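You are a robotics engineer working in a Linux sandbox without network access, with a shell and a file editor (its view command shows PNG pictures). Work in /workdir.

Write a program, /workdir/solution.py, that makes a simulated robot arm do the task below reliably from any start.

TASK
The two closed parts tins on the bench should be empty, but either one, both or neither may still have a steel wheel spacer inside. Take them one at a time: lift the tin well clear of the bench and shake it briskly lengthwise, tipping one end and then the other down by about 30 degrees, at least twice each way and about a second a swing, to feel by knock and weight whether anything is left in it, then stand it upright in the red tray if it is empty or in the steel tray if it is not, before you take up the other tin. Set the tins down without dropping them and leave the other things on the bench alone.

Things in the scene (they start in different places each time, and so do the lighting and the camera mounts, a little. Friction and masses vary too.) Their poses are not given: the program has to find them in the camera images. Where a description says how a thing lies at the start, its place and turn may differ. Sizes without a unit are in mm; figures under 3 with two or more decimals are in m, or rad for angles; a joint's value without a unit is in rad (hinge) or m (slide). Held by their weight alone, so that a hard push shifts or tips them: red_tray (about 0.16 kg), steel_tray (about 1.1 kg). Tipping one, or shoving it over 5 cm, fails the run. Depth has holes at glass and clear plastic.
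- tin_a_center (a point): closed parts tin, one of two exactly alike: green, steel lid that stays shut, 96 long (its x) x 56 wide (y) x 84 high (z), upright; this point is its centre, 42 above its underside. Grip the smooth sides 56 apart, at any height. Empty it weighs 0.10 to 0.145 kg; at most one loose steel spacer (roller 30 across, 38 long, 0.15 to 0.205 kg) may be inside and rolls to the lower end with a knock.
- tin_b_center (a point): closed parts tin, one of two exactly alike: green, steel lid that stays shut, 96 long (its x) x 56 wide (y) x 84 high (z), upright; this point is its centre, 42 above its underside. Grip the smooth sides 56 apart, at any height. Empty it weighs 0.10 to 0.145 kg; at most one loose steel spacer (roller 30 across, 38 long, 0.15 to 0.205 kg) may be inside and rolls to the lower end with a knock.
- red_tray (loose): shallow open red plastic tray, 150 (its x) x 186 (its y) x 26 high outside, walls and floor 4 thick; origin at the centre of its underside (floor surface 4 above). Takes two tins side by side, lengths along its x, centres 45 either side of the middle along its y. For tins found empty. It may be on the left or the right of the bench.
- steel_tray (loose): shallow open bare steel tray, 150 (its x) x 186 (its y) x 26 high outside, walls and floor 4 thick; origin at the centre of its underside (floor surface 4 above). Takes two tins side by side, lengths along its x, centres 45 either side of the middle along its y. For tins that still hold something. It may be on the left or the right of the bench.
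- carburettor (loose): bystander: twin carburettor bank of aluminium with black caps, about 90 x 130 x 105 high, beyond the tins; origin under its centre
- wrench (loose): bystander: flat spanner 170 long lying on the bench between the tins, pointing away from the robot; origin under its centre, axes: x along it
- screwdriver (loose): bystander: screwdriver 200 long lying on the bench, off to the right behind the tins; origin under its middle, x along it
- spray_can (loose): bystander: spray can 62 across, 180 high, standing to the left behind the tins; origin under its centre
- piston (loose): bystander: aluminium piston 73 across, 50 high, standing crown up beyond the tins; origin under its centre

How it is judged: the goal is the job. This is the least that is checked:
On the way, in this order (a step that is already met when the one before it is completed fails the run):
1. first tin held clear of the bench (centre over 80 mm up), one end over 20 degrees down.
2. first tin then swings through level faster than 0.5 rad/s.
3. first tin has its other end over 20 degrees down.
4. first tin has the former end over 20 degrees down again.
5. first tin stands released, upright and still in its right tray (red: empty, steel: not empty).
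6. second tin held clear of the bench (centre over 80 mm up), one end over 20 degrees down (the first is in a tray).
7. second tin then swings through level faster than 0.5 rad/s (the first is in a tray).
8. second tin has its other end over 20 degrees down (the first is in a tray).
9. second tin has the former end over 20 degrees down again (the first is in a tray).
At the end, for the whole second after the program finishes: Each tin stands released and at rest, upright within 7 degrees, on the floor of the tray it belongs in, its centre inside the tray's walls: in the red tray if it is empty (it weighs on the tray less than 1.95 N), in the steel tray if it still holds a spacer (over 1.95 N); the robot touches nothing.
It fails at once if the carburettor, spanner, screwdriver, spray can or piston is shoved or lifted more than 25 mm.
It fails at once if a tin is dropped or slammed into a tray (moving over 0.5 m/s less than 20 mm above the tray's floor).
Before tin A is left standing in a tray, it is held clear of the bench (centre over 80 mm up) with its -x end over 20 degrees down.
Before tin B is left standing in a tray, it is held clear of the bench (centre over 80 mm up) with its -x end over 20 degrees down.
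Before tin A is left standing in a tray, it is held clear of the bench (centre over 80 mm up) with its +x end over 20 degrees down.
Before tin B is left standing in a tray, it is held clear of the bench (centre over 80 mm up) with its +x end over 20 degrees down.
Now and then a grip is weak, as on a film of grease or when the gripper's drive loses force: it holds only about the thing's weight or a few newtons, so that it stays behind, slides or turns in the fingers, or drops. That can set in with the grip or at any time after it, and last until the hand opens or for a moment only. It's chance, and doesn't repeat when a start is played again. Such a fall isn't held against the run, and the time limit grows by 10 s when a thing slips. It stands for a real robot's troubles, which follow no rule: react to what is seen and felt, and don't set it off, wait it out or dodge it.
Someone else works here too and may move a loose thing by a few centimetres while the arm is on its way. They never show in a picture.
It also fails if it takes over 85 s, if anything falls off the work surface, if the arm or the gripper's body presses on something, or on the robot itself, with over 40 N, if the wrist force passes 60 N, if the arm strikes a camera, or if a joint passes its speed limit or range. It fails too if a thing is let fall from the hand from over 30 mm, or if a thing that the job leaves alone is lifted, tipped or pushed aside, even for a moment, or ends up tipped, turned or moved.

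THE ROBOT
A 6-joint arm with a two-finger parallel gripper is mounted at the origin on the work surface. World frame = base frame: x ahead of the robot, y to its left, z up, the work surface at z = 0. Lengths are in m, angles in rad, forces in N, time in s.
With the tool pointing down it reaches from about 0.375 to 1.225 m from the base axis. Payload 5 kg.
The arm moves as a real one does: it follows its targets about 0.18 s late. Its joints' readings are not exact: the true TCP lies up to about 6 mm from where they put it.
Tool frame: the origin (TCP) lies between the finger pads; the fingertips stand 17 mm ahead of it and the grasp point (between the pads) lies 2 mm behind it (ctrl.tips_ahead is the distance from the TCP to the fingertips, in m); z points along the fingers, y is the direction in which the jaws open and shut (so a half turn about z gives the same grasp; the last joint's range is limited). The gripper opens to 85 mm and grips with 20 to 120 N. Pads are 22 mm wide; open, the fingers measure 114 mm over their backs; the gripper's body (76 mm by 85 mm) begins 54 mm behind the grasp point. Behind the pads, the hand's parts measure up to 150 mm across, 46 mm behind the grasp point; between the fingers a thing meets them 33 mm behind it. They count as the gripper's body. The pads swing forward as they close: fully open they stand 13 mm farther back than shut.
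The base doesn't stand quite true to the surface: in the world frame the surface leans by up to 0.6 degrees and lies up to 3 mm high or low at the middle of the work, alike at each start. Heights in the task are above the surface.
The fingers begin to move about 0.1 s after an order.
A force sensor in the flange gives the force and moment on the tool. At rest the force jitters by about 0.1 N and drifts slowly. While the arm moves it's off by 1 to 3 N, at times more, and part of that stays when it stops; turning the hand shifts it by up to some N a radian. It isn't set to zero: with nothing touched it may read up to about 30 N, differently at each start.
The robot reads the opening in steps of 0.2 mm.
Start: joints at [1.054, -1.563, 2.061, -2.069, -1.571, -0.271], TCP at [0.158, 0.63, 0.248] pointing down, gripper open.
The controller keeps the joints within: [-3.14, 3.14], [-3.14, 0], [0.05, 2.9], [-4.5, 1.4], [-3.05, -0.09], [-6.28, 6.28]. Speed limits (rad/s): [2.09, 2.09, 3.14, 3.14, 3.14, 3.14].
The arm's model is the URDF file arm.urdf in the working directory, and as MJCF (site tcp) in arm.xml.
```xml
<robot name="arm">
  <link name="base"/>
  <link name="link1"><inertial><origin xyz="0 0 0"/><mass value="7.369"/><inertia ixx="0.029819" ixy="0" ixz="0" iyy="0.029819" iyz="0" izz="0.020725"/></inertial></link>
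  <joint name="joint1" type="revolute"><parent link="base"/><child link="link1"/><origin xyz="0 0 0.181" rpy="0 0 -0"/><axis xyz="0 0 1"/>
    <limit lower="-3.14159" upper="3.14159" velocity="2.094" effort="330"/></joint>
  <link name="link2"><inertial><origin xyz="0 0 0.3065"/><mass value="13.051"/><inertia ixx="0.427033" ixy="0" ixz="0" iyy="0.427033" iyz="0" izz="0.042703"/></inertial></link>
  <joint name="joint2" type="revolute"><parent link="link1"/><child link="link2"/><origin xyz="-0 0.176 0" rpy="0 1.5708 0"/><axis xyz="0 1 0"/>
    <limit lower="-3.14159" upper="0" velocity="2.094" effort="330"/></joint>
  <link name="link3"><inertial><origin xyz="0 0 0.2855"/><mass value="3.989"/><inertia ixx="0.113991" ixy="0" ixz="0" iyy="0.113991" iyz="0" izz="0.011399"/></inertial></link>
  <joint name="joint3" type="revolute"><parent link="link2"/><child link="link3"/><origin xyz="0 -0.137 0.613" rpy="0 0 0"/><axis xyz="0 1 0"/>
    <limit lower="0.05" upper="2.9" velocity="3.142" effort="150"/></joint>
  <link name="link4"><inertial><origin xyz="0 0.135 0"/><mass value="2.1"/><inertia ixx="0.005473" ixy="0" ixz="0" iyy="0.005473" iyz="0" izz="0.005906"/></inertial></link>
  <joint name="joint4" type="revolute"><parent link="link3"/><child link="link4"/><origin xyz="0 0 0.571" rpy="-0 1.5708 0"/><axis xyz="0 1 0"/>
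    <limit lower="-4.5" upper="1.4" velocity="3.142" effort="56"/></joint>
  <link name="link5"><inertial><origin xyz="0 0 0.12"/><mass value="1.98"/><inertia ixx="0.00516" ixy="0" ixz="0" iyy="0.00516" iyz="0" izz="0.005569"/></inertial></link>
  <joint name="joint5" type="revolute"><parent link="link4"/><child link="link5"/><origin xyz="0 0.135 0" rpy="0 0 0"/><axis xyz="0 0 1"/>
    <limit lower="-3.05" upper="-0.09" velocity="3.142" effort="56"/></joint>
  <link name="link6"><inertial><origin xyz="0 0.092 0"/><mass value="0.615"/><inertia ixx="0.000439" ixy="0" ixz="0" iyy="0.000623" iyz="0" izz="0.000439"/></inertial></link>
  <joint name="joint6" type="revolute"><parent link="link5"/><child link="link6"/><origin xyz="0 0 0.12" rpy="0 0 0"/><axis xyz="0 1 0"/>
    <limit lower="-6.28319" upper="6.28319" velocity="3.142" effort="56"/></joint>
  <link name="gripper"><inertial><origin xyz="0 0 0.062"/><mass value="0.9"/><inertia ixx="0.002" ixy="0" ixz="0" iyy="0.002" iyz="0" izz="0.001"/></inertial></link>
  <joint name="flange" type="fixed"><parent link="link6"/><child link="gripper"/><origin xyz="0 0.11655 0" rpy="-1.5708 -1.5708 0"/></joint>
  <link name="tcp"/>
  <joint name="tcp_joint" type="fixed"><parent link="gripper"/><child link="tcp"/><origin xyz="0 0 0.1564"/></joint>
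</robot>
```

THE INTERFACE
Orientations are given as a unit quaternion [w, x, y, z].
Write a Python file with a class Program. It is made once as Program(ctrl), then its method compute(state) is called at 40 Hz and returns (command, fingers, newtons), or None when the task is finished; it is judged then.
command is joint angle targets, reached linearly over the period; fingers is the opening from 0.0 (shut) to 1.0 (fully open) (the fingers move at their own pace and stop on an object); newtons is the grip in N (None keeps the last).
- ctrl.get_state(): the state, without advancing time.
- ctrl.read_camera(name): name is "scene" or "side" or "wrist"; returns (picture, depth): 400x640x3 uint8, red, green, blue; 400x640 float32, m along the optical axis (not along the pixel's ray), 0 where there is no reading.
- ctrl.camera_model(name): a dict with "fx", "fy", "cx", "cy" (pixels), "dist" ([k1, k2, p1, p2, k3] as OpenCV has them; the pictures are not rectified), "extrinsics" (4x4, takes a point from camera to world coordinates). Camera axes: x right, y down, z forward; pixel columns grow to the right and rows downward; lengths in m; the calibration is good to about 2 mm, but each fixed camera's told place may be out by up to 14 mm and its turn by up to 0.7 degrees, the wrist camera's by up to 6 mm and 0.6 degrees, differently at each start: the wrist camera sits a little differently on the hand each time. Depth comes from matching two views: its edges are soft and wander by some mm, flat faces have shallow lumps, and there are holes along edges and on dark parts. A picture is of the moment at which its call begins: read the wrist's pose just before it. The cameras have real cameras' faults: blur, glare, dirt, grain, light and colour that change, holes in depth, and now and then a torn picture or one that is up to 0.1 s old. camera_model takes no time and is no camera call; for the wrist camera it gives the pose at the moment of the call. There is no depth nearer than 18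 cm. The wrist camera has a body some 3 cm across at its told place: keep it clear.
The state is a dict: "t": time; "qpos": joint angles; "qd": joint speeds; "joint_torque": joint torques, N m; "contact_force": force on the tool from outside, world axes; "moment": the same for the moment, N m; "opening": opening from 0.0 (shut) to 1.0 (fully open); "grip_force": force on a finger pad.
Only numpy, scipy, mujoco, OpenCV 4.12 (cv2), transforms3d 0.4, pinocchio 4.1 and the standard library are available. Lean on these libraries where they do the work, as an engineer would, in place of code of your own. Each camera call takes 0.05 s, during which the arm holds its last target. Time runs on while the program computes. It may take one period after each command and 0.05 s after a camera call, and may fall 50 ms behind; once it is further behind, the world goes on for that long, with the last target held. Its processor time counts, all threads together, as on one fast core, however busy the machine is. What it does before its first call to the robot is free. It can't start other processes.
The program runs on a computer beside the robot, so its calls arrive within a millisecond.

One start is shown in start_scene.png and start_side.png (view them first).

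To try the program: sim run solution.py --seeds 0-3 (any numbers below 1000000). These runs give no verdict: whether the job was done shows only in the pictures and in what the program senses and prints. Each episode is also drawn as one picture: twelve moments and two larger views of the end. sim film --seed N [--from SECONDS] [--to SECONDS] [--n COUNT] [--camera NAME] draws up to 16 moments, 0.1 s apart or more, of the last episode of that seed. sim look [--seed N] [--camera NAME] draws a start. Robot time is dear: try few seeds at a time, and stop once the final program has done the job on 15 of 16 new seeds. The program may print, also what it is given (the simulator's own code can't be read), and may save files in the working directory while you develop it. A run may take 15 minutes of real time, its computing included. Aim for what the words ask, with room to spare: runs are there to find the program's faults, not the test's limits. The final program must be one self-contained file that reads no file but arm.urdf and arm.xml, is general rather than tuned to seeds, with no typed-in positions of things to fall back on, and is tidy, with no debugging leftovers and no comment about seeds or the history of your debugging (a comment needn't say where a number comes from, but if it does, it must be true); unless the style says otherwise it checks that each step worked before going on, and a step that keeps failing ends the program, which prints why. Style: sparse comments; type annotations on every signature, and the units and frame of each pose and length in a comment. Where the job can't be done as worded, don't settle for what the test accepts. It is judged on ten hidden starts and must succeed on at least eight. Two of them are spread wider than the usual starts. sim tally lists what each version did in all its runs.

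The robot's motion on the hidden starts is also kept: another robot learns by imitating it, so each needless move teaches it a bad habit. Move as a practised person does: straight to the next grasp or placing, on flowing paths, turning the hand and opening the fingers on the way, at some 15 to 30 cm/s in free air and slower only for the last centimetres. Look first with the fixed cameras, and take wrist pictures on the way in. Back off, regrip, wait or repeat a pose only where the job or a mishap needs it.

```bash
cd /workdir; ls -la; cat arm.xml; sim --help; nproc
```

View /workdir/start_scene.png

View /workdir/start_side.png

```text
total 608
drwxr-xr-x  3 agent agent   4096 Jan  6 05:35 .
drwxr-xr-x 23 root  root    4096 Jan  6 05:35 ..
-rw-r--r--  1 agent agent   2861 Jan  1  1970 arm.urdf
-rw-r--r--  1 agent agent   1916 Jan  1  1970 arm.xml
drwxr-xr-x  2 agent agent   4096 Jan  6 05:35 pics
-rw-r--r--  1 agent agent 317257 Jan  1  1970 start_scene.png
-rw-r--r--  1 agent agent 282398 Jan  1  1970 start_side.png
<mujoco model="arm">
  <compiler angle="radian" eulerseq="XYZ"/>
  <worldbody>
    <body name="link1" pos="0 0 0.181" euler="0 0 -0">
      <joint name="joint1" axis="0 0 1" range="-3.14159 3.14159" armature="7.38"/>
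      <inertial pos="0 0 0" mass="7.369" fullinertia="0.029819 0.029819 0.020725 0 0 0"/>
      <body name="link2" pos="-0 0.176 0" euler="0 1.5708 0">
        <joint name="joint2" axis="0 1 0" range="-3.14159 0" armature="7.38"/>
        <inertial pos="0 0 0.3065" mass="13.051" fullinertia="0.427033 0.427033 0.042703 0 0 0"/>
        <body name="link3" pos="0 -0.137 0.613" euler="0 0 0">
          <joint name="joint3" axis="0 1 0" range="0.05 2.9" armature="2.77"/>
          <inertial pos="0 0 0.2855" mass="3.989" fullinertia="0.113991 0.113991 0.011399 0 0 0"/>
          <body name="link4" pos="0 0 0.571" euler="-0 1.5708 0">
            <joint name="joint4" axis="0 1 0" range="-4.5 1.4" armature="0.847"/>
            <inertial pos="0 0.135 0" mass="2.1" fullinertia="0.005473 0.005473 0.005906 0 0 0"/>
            <body name="link5" pos="0 0.135 0" euler="0 0 0">
              <joint name="joint5" axis="0 0 1" range="-3.05 -0.09" armature="0.839"/>
              <inertial pos="0 0 0.12" mass="1.98" fullinertia="0.00516 0.00516 0.005569 0 0 0"/>
              <body name="link6" pos="0 0 0.12" euler="0 0 0">
                <joint name="joint6" axis="0 1 0" range="-6.28319 6.28319" armature="0.833"/>
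                <inertial pos="0 0.092 0" mass="0.615" fullinertia="0.000439 0.000623 0.000439 0 0 0"/>
                <body name="gripper" pos="0 0.11655 0" euler="-1.5708 -1.5708 0">
                  <inertial pos="0 0 0.062" mass="0.9" diaginertia="0.002 0.002 0.001"/>
                  <site name="tcp" pos="0 0 0.1564"/>
                </body>
              </body>
            </body>
          </body>
        </body>
      </body>
    </body>
  </worldbody>
</mujoco>usage: sim [-h] {run,look,film,tally} ...

positional arguments:
  {run,look,film,tally}

options:
  -h, --help            show this help message and exit
4
```

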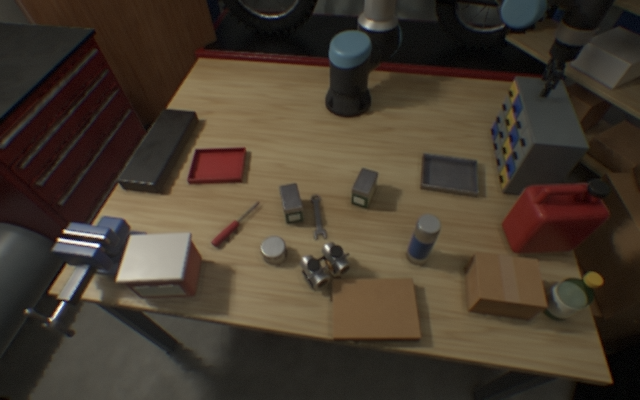

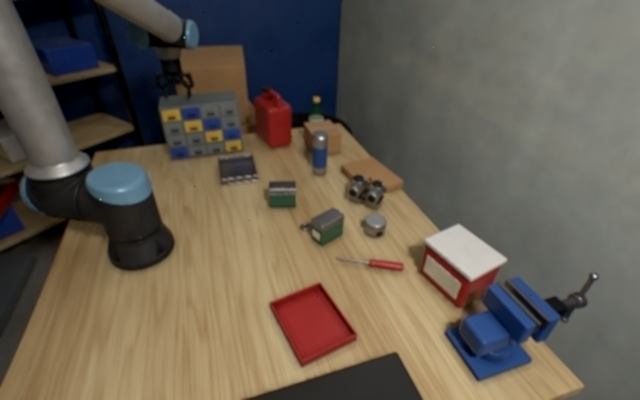

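```bash
cd /workdir; sim run --help; sim look --help; sim film --help; sim tally; ls pics
cat > grab.py <<'E'
import numpy as np, pickle, time, os
class Program:
    def __init__(s, ctrl):
        s.c=ctrl
    def compute(s, st):
        d={'st':st}
        for n in ('scene','side','wrist'):
            d[n]=[s.c.read_camera(n) for _ in range(3)]; d[n+'_m']=s.c.camera_model(n)
        os.makedirs('data',exist_ok=True)
        k=len(os.listdir('data'))
        pickle.dump(d,open(f'data/g{time.time_ns()}.pkl','wb'))
        print(st, [a for a in dir(s.c) if a[0]!='_'], s.c.tips_ahead)
        for n in ('scene','side','wrist'): print(n,d[n+'_m'])
        return None
E
time sim run grab.py --seeds 0
```

```text
usage: sim run [-h] [--seeds SEEDS] [--film] program

positional arguments:
  program

options:
  -h, --help     show this help message and exit
  --seeds SEEDS
  --film
usage: sim look [-h] [--seed SEED] [--camera CAMERA]

options:
  -h, --help       show this help message and exit
  --seed SEED
  --camera CAMERA
usage: sim film [-h] [--seed SEED] [--from START] [--to STOP] [--n N]
                [--camera CAMERA]

options:
  -h, --help       show this help message and exit
  --seed SEED
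  --from START
  --to STOP
  --n N
  --camera CAMERA
no runs yet
seed 0: ran (1.75 s)
  peaks (forces smoothed over 0.04 s; joint_speed as a share of its limit): {'wrist_N': 0.02, 'joint_speed': 0.0}
  printed:
    {'t': 0.0, 'qpos': array([ 1.0539984 , -1.56330076,  2.06120298, -2.06879944, -1.57079987,
           -0.27100456]), 'qd': array([ 7.93383658e-04, -2.51278763e-04, -1.56441728e-03, -2.74516984e-04,
           -9.75639751e-04, -4.62944975e-05]), 'joint_torque': array([ 1.09370423e-01, -4.21158931e+01, -4.16608950e+01, -4.13335068e+00,
            5.84789920e-03,  2.93759318e-03]), 'contact_force': array([ 2.34139288,  4.16099831, -6.94803674]), 'moment': array([ 0.10706911, -0.13840258, -0.0454103 ]), 'grip_force': 0.0, 'opening': 1.0} ['MotionError', 'camera_model', 'get_state', 'read_camera', 'tips_ahead'] 0.017
    scene {'fx': 360.09444444444443, 'fy': 359.6388888888889, 'cx': 323.3777777777778, 'cy': 199.73888888888888, 'dist': array([-0.0562 ,  0.06441,  0.0006 ,  0.00081, -0.02084]), 'extrinsics': array([[-0.18496977,  0.79661292, -0.5754946 ,  1.19427523],
           [ 0.98270486,  0.15517122, -0.10105967,  0.12184622],
           [ 0.00879476, -0.58423433, -0.81153737,  0.96276267],
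           [ 0.        ,  0.        ,  0.        ,  1.        ]])}
    side {'fx': 356.4222222222222, 'fy': 356.4222222222222, 'cx': 319.5, 'cy': 199.5, 'dist': array([-0.05,  0.06,  0.  ,  0.  ,  0.  ]), 'extrinsics': array([[ 0.95102256, -0.1714822 ,  0.2571963 ,  0.2573904 ],
           [-0.30909503, -0.53840662,  0.78395062, -0.95112199],
           [ 0.00404261, -0.82505282, -0.56504114,  0.73156707],
           [ 0.        ,  0.        ,  0.        ,  1.        ]])}
    wrist {'fx': 357.6333333333334, 'fy': 358.61111111111114, 'cx': 319.5, 'cy': 199.5, 'dist': array([-0.05157,  0.06   ,  0.     ,  0.     ,  0.     ]), 'extrinsics': array([[ 9.70031374e-01, -2.33386474e-01, -6.76009393e-02,
             1.97537233e-01],
           [-2.42979678e-01, -9.31844724e-01, -2.69492647e-01,
             6.93792402e-01],
           [-9.76399402e-05,  2.77841977e-01, -9.60626788e-01,
             3.72319177e-01],
           [ 0.00000000e+00,  0.00000000e+00,  0.00000000e+00,
             1.00000000e+00]])}
1 run

real	0m6.045s
user	0m0.021s
sys	0m0.005s
```

```bash
cd /workdir; sim run grab.py --seeds 1-7 >/dev/null; ls -la data pics; cat > v.py <<'E'
import pickle,glob,cv2,numpy as np
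fs=sorted(glob.glob('data/g*.pkl'))
D=[pickle.load(open(f,'rb')) for f in fs]
for cam in('scene','side'):
    ims=[d[cam][0][0][...,::-1] for d in D]
    cv2.imwrite(f'm_{cam}.png',np.vstack([np.hstack(ims[i:i+2]) for i in range(0,len(ims),2)]))
d=D[0]
cv2.imwrite('m_d.png',np.vstack([np.hstack([d[c][0][0][...,::-1],cv2.applyColorMap((np.clip(d[c][0][1]/2,0,1)*255).astype('u1'),cv2.COLORMAP_TURBO)]) for c in('scene','side','wrist')]))
E
python3 v.py
```

View /workdir/m_scene.png

View /workdir/m_d.png

```text
data:
total 126056
drwxr-xr-x 2 agent agent     4096 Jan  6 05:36 .
drwxr-xr-x 4 agent agent     4096 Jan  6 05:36 ..
-rw-r--r-- 1 agent agent 16130451 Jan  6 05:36 g1799213769046670693.pkl
-rw-r--r-- 1 agent agent 16130451 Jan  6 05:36 g1799213786652444894.pkl
-rw-r--r-- 1 agent agent 16130451 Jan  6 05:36 g1799213786687457542.pkl
-rw-r--r-- 1 agent agent 16130451 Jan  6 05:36 g1799213786728588539.pkl
-rw-r--r-- 1 agent agent 16130451 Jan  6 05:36 g1799213786733457709.pkl
-rw-r--r-- 1 agent agent 16130451 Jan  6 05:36 g1799213792923063650.pkl
-rw-r--r-- 1 agent agent 16130451 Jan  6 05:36 g1799213792969033307.pkl
-rw-r--r-- 1 agent agent 16130451 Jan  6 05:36 g1799213792993217076.pkl

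pics:
total 8
drwxr-xr-x 2 agent agent 4096 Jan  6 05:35 .
drwxr-xr-x 4 agent agent 4096 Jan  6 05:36 ..
```

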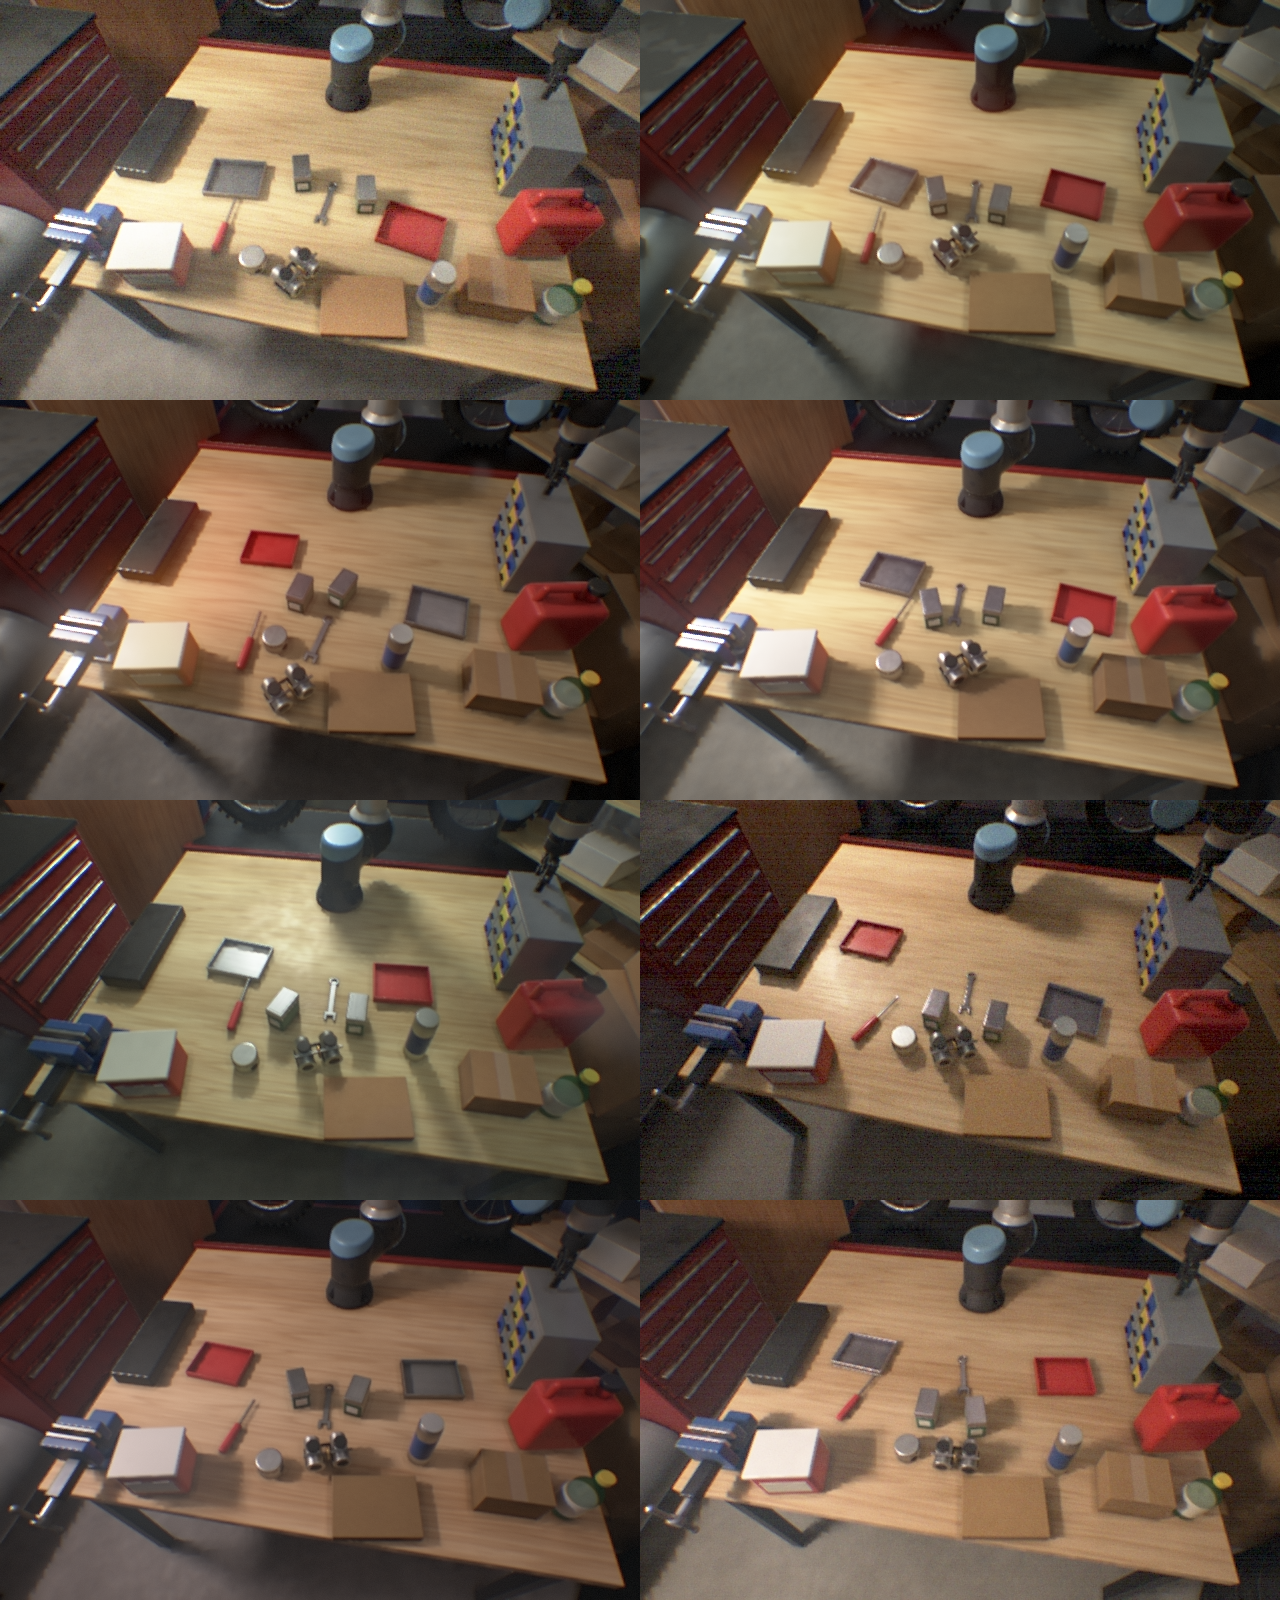

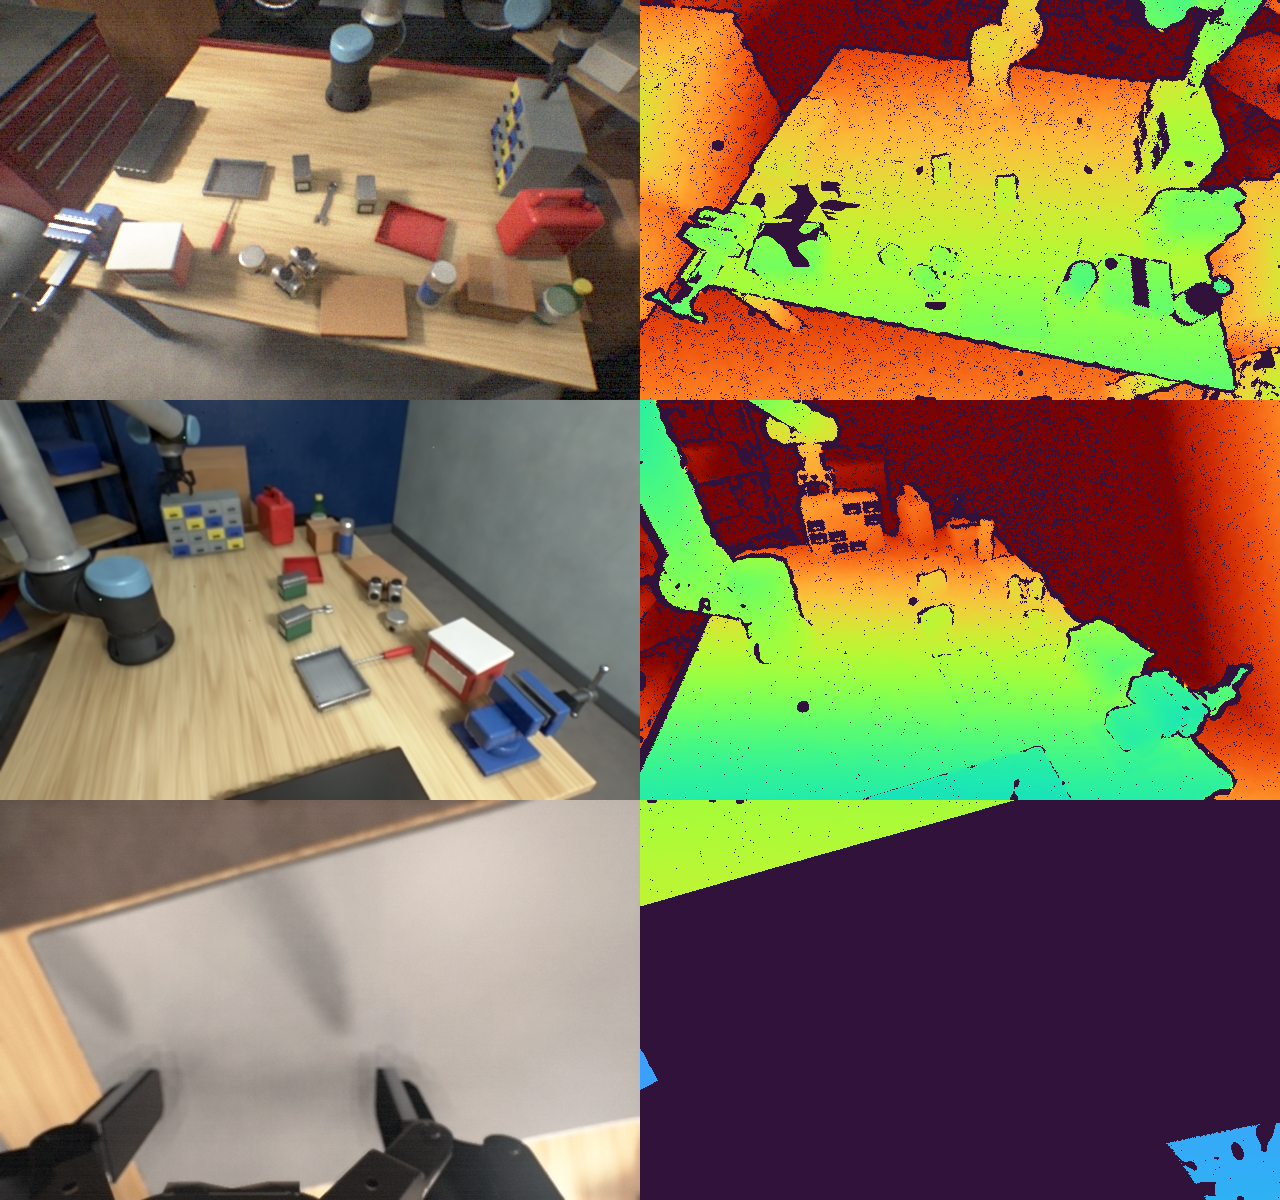

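```bash
cd /workdir; cat > v2.py <<'E'
import pickle,glob,cv2,numpy as np
fs=sorted(glob.glob('data/g*.pkl'))
D=[pickle.load(open(f,'rb')) for f in fs]
def cloud(img,dep,m):
    K=np.array([[m['fx'],0,m['cx']],[0,m['fy'],m['cy']],[0,0,1]])
    u,v=np.meshgrid(np.arange(640.),np.arange(400.))
    r=cv2.undistortPoints(np.stack([u,v],-1).reshape(-1,1,2),K,m['dist']).reshape(-1,2)
    P=np.c_[r,np.ones(len(r))]*dep.reshape(-1,1);E=m['extrinsics']
    ok=dep.ravel()>0
    return (P@E[:3,:3].T+E[:3,3])[ok],img.reshape(-1,3)[ok]
rows=[]
for d in [D[0],D[4],D[5],D[7]]:
  row=[]
  for cam in('scene','side'):
    P,C=cloud(*d[cam][0],d[cam+'_m'])
    s=(P[:,0]>.15)&(P[:,0]<.9)&(abs(P[:,1])<.55)&(abs(P[:,2])<.03)
    Q=P[s];A=np.c_[Q[:,:2],np.ones(len(Q))];w=np.ones(len(Q),bool)
    for t in(.01,.006,.004,.004):
        c=np.linalg.lstsq(A[w],Q[w,2],rcond=None)[0];w=abs(A@c-Q[:,2])<t
    print(cam,c,(A@c-Q[:,2])[w].std(),w.mean())
    h=P[:,2]-np.c_[P[:,:2],np.ones(len(P))]@c
    o=np.argsort(h);P=P[o];h=h[o]
    im=np.zeros((450,750,3),'u1')
    i=((P[:,0]-.1)/.002).astype(int);j=((P[:,1]+.75)/.002).astype(int)
    k=(i>=0)&(i<449)&(j>=0)&(j<749)&(h>-.02)&(h<.3)
    col=cv2.applyColorMap((np.clip((h+.01)/.12,0,1)*255).astype('u1')[:,None],cv2.COLORMAP_TURBO)[:,0]
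    for a in(0,1):
      for b in(0,1): im[i[k]+a,j[k]+b]=col[k]
    row.append(im)
  rows.append(np.hstack(row))
cv2.imwrite('m_h.png',np.vstack(rows))
d=D[0];P,C=cloud(*d['scene'][0],d['scene_m'])
s=(P[:,1]>.5)&(P[:,1]<.8)&(P[:,0]>0.0)&(P[:,0]<.35)&(P[:,2]>.15)&(P[:,2]<.3)
print(np.histogram(P[s,2],15))
a,b=d['scene'][0][1],d['scene'][1][1];k=(a>0)&(b>0);print(np.median(abs(a-b)[k]))
E
python3 v2.py
```

View /workdir/m_h.png

```text
scene [-0.00511924  0.00609967  0.01074769] 0.002117012815219965 0.6945375505312126
side [-7.57461951e-03  3.67414423e-03  9.83673050e-05] 0.00197670962668938 0.7452552458502976
scene [ 0.00458779  0.00397953 -0.01694597] 0.002081478137148339 0.6628047570064787
side [-0.0014655  -0.00324733 -0.01093954] 0.002000714997933785 0.7346815386219118
scene [-0.00250976 -0.0076879   0.00208153] 0.0020785942507938913 0.700100107808409
side [0.00424676 0.00354416 0.00742368] 0.0020154843514855647 0.7591041433370661
scene [ 0.00584912 -0.00100204  0.00136994] 0.002071515513289751 0.7143338286280336
side [ 0.01047855 -0.00224321 -0.00246819] 0.0020296265822340683 0.738052530429212
(array([  91,   60,   59,   49,   38,   50,   75,   75,   84,  247, 2184,
        115,   40,   35,   35]), array([0.15008327, 0.15999822, 0.16991317, 0.17982812, 0.18974307,
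       0.19965802, 0.20957297, 0.21948792, 0.22940287, 0.23931782,
       0.24923277, 0.25914772, 0.26906267, 0.27897762, 0.28889257,
       0.29880752]))
0.0039077997
```

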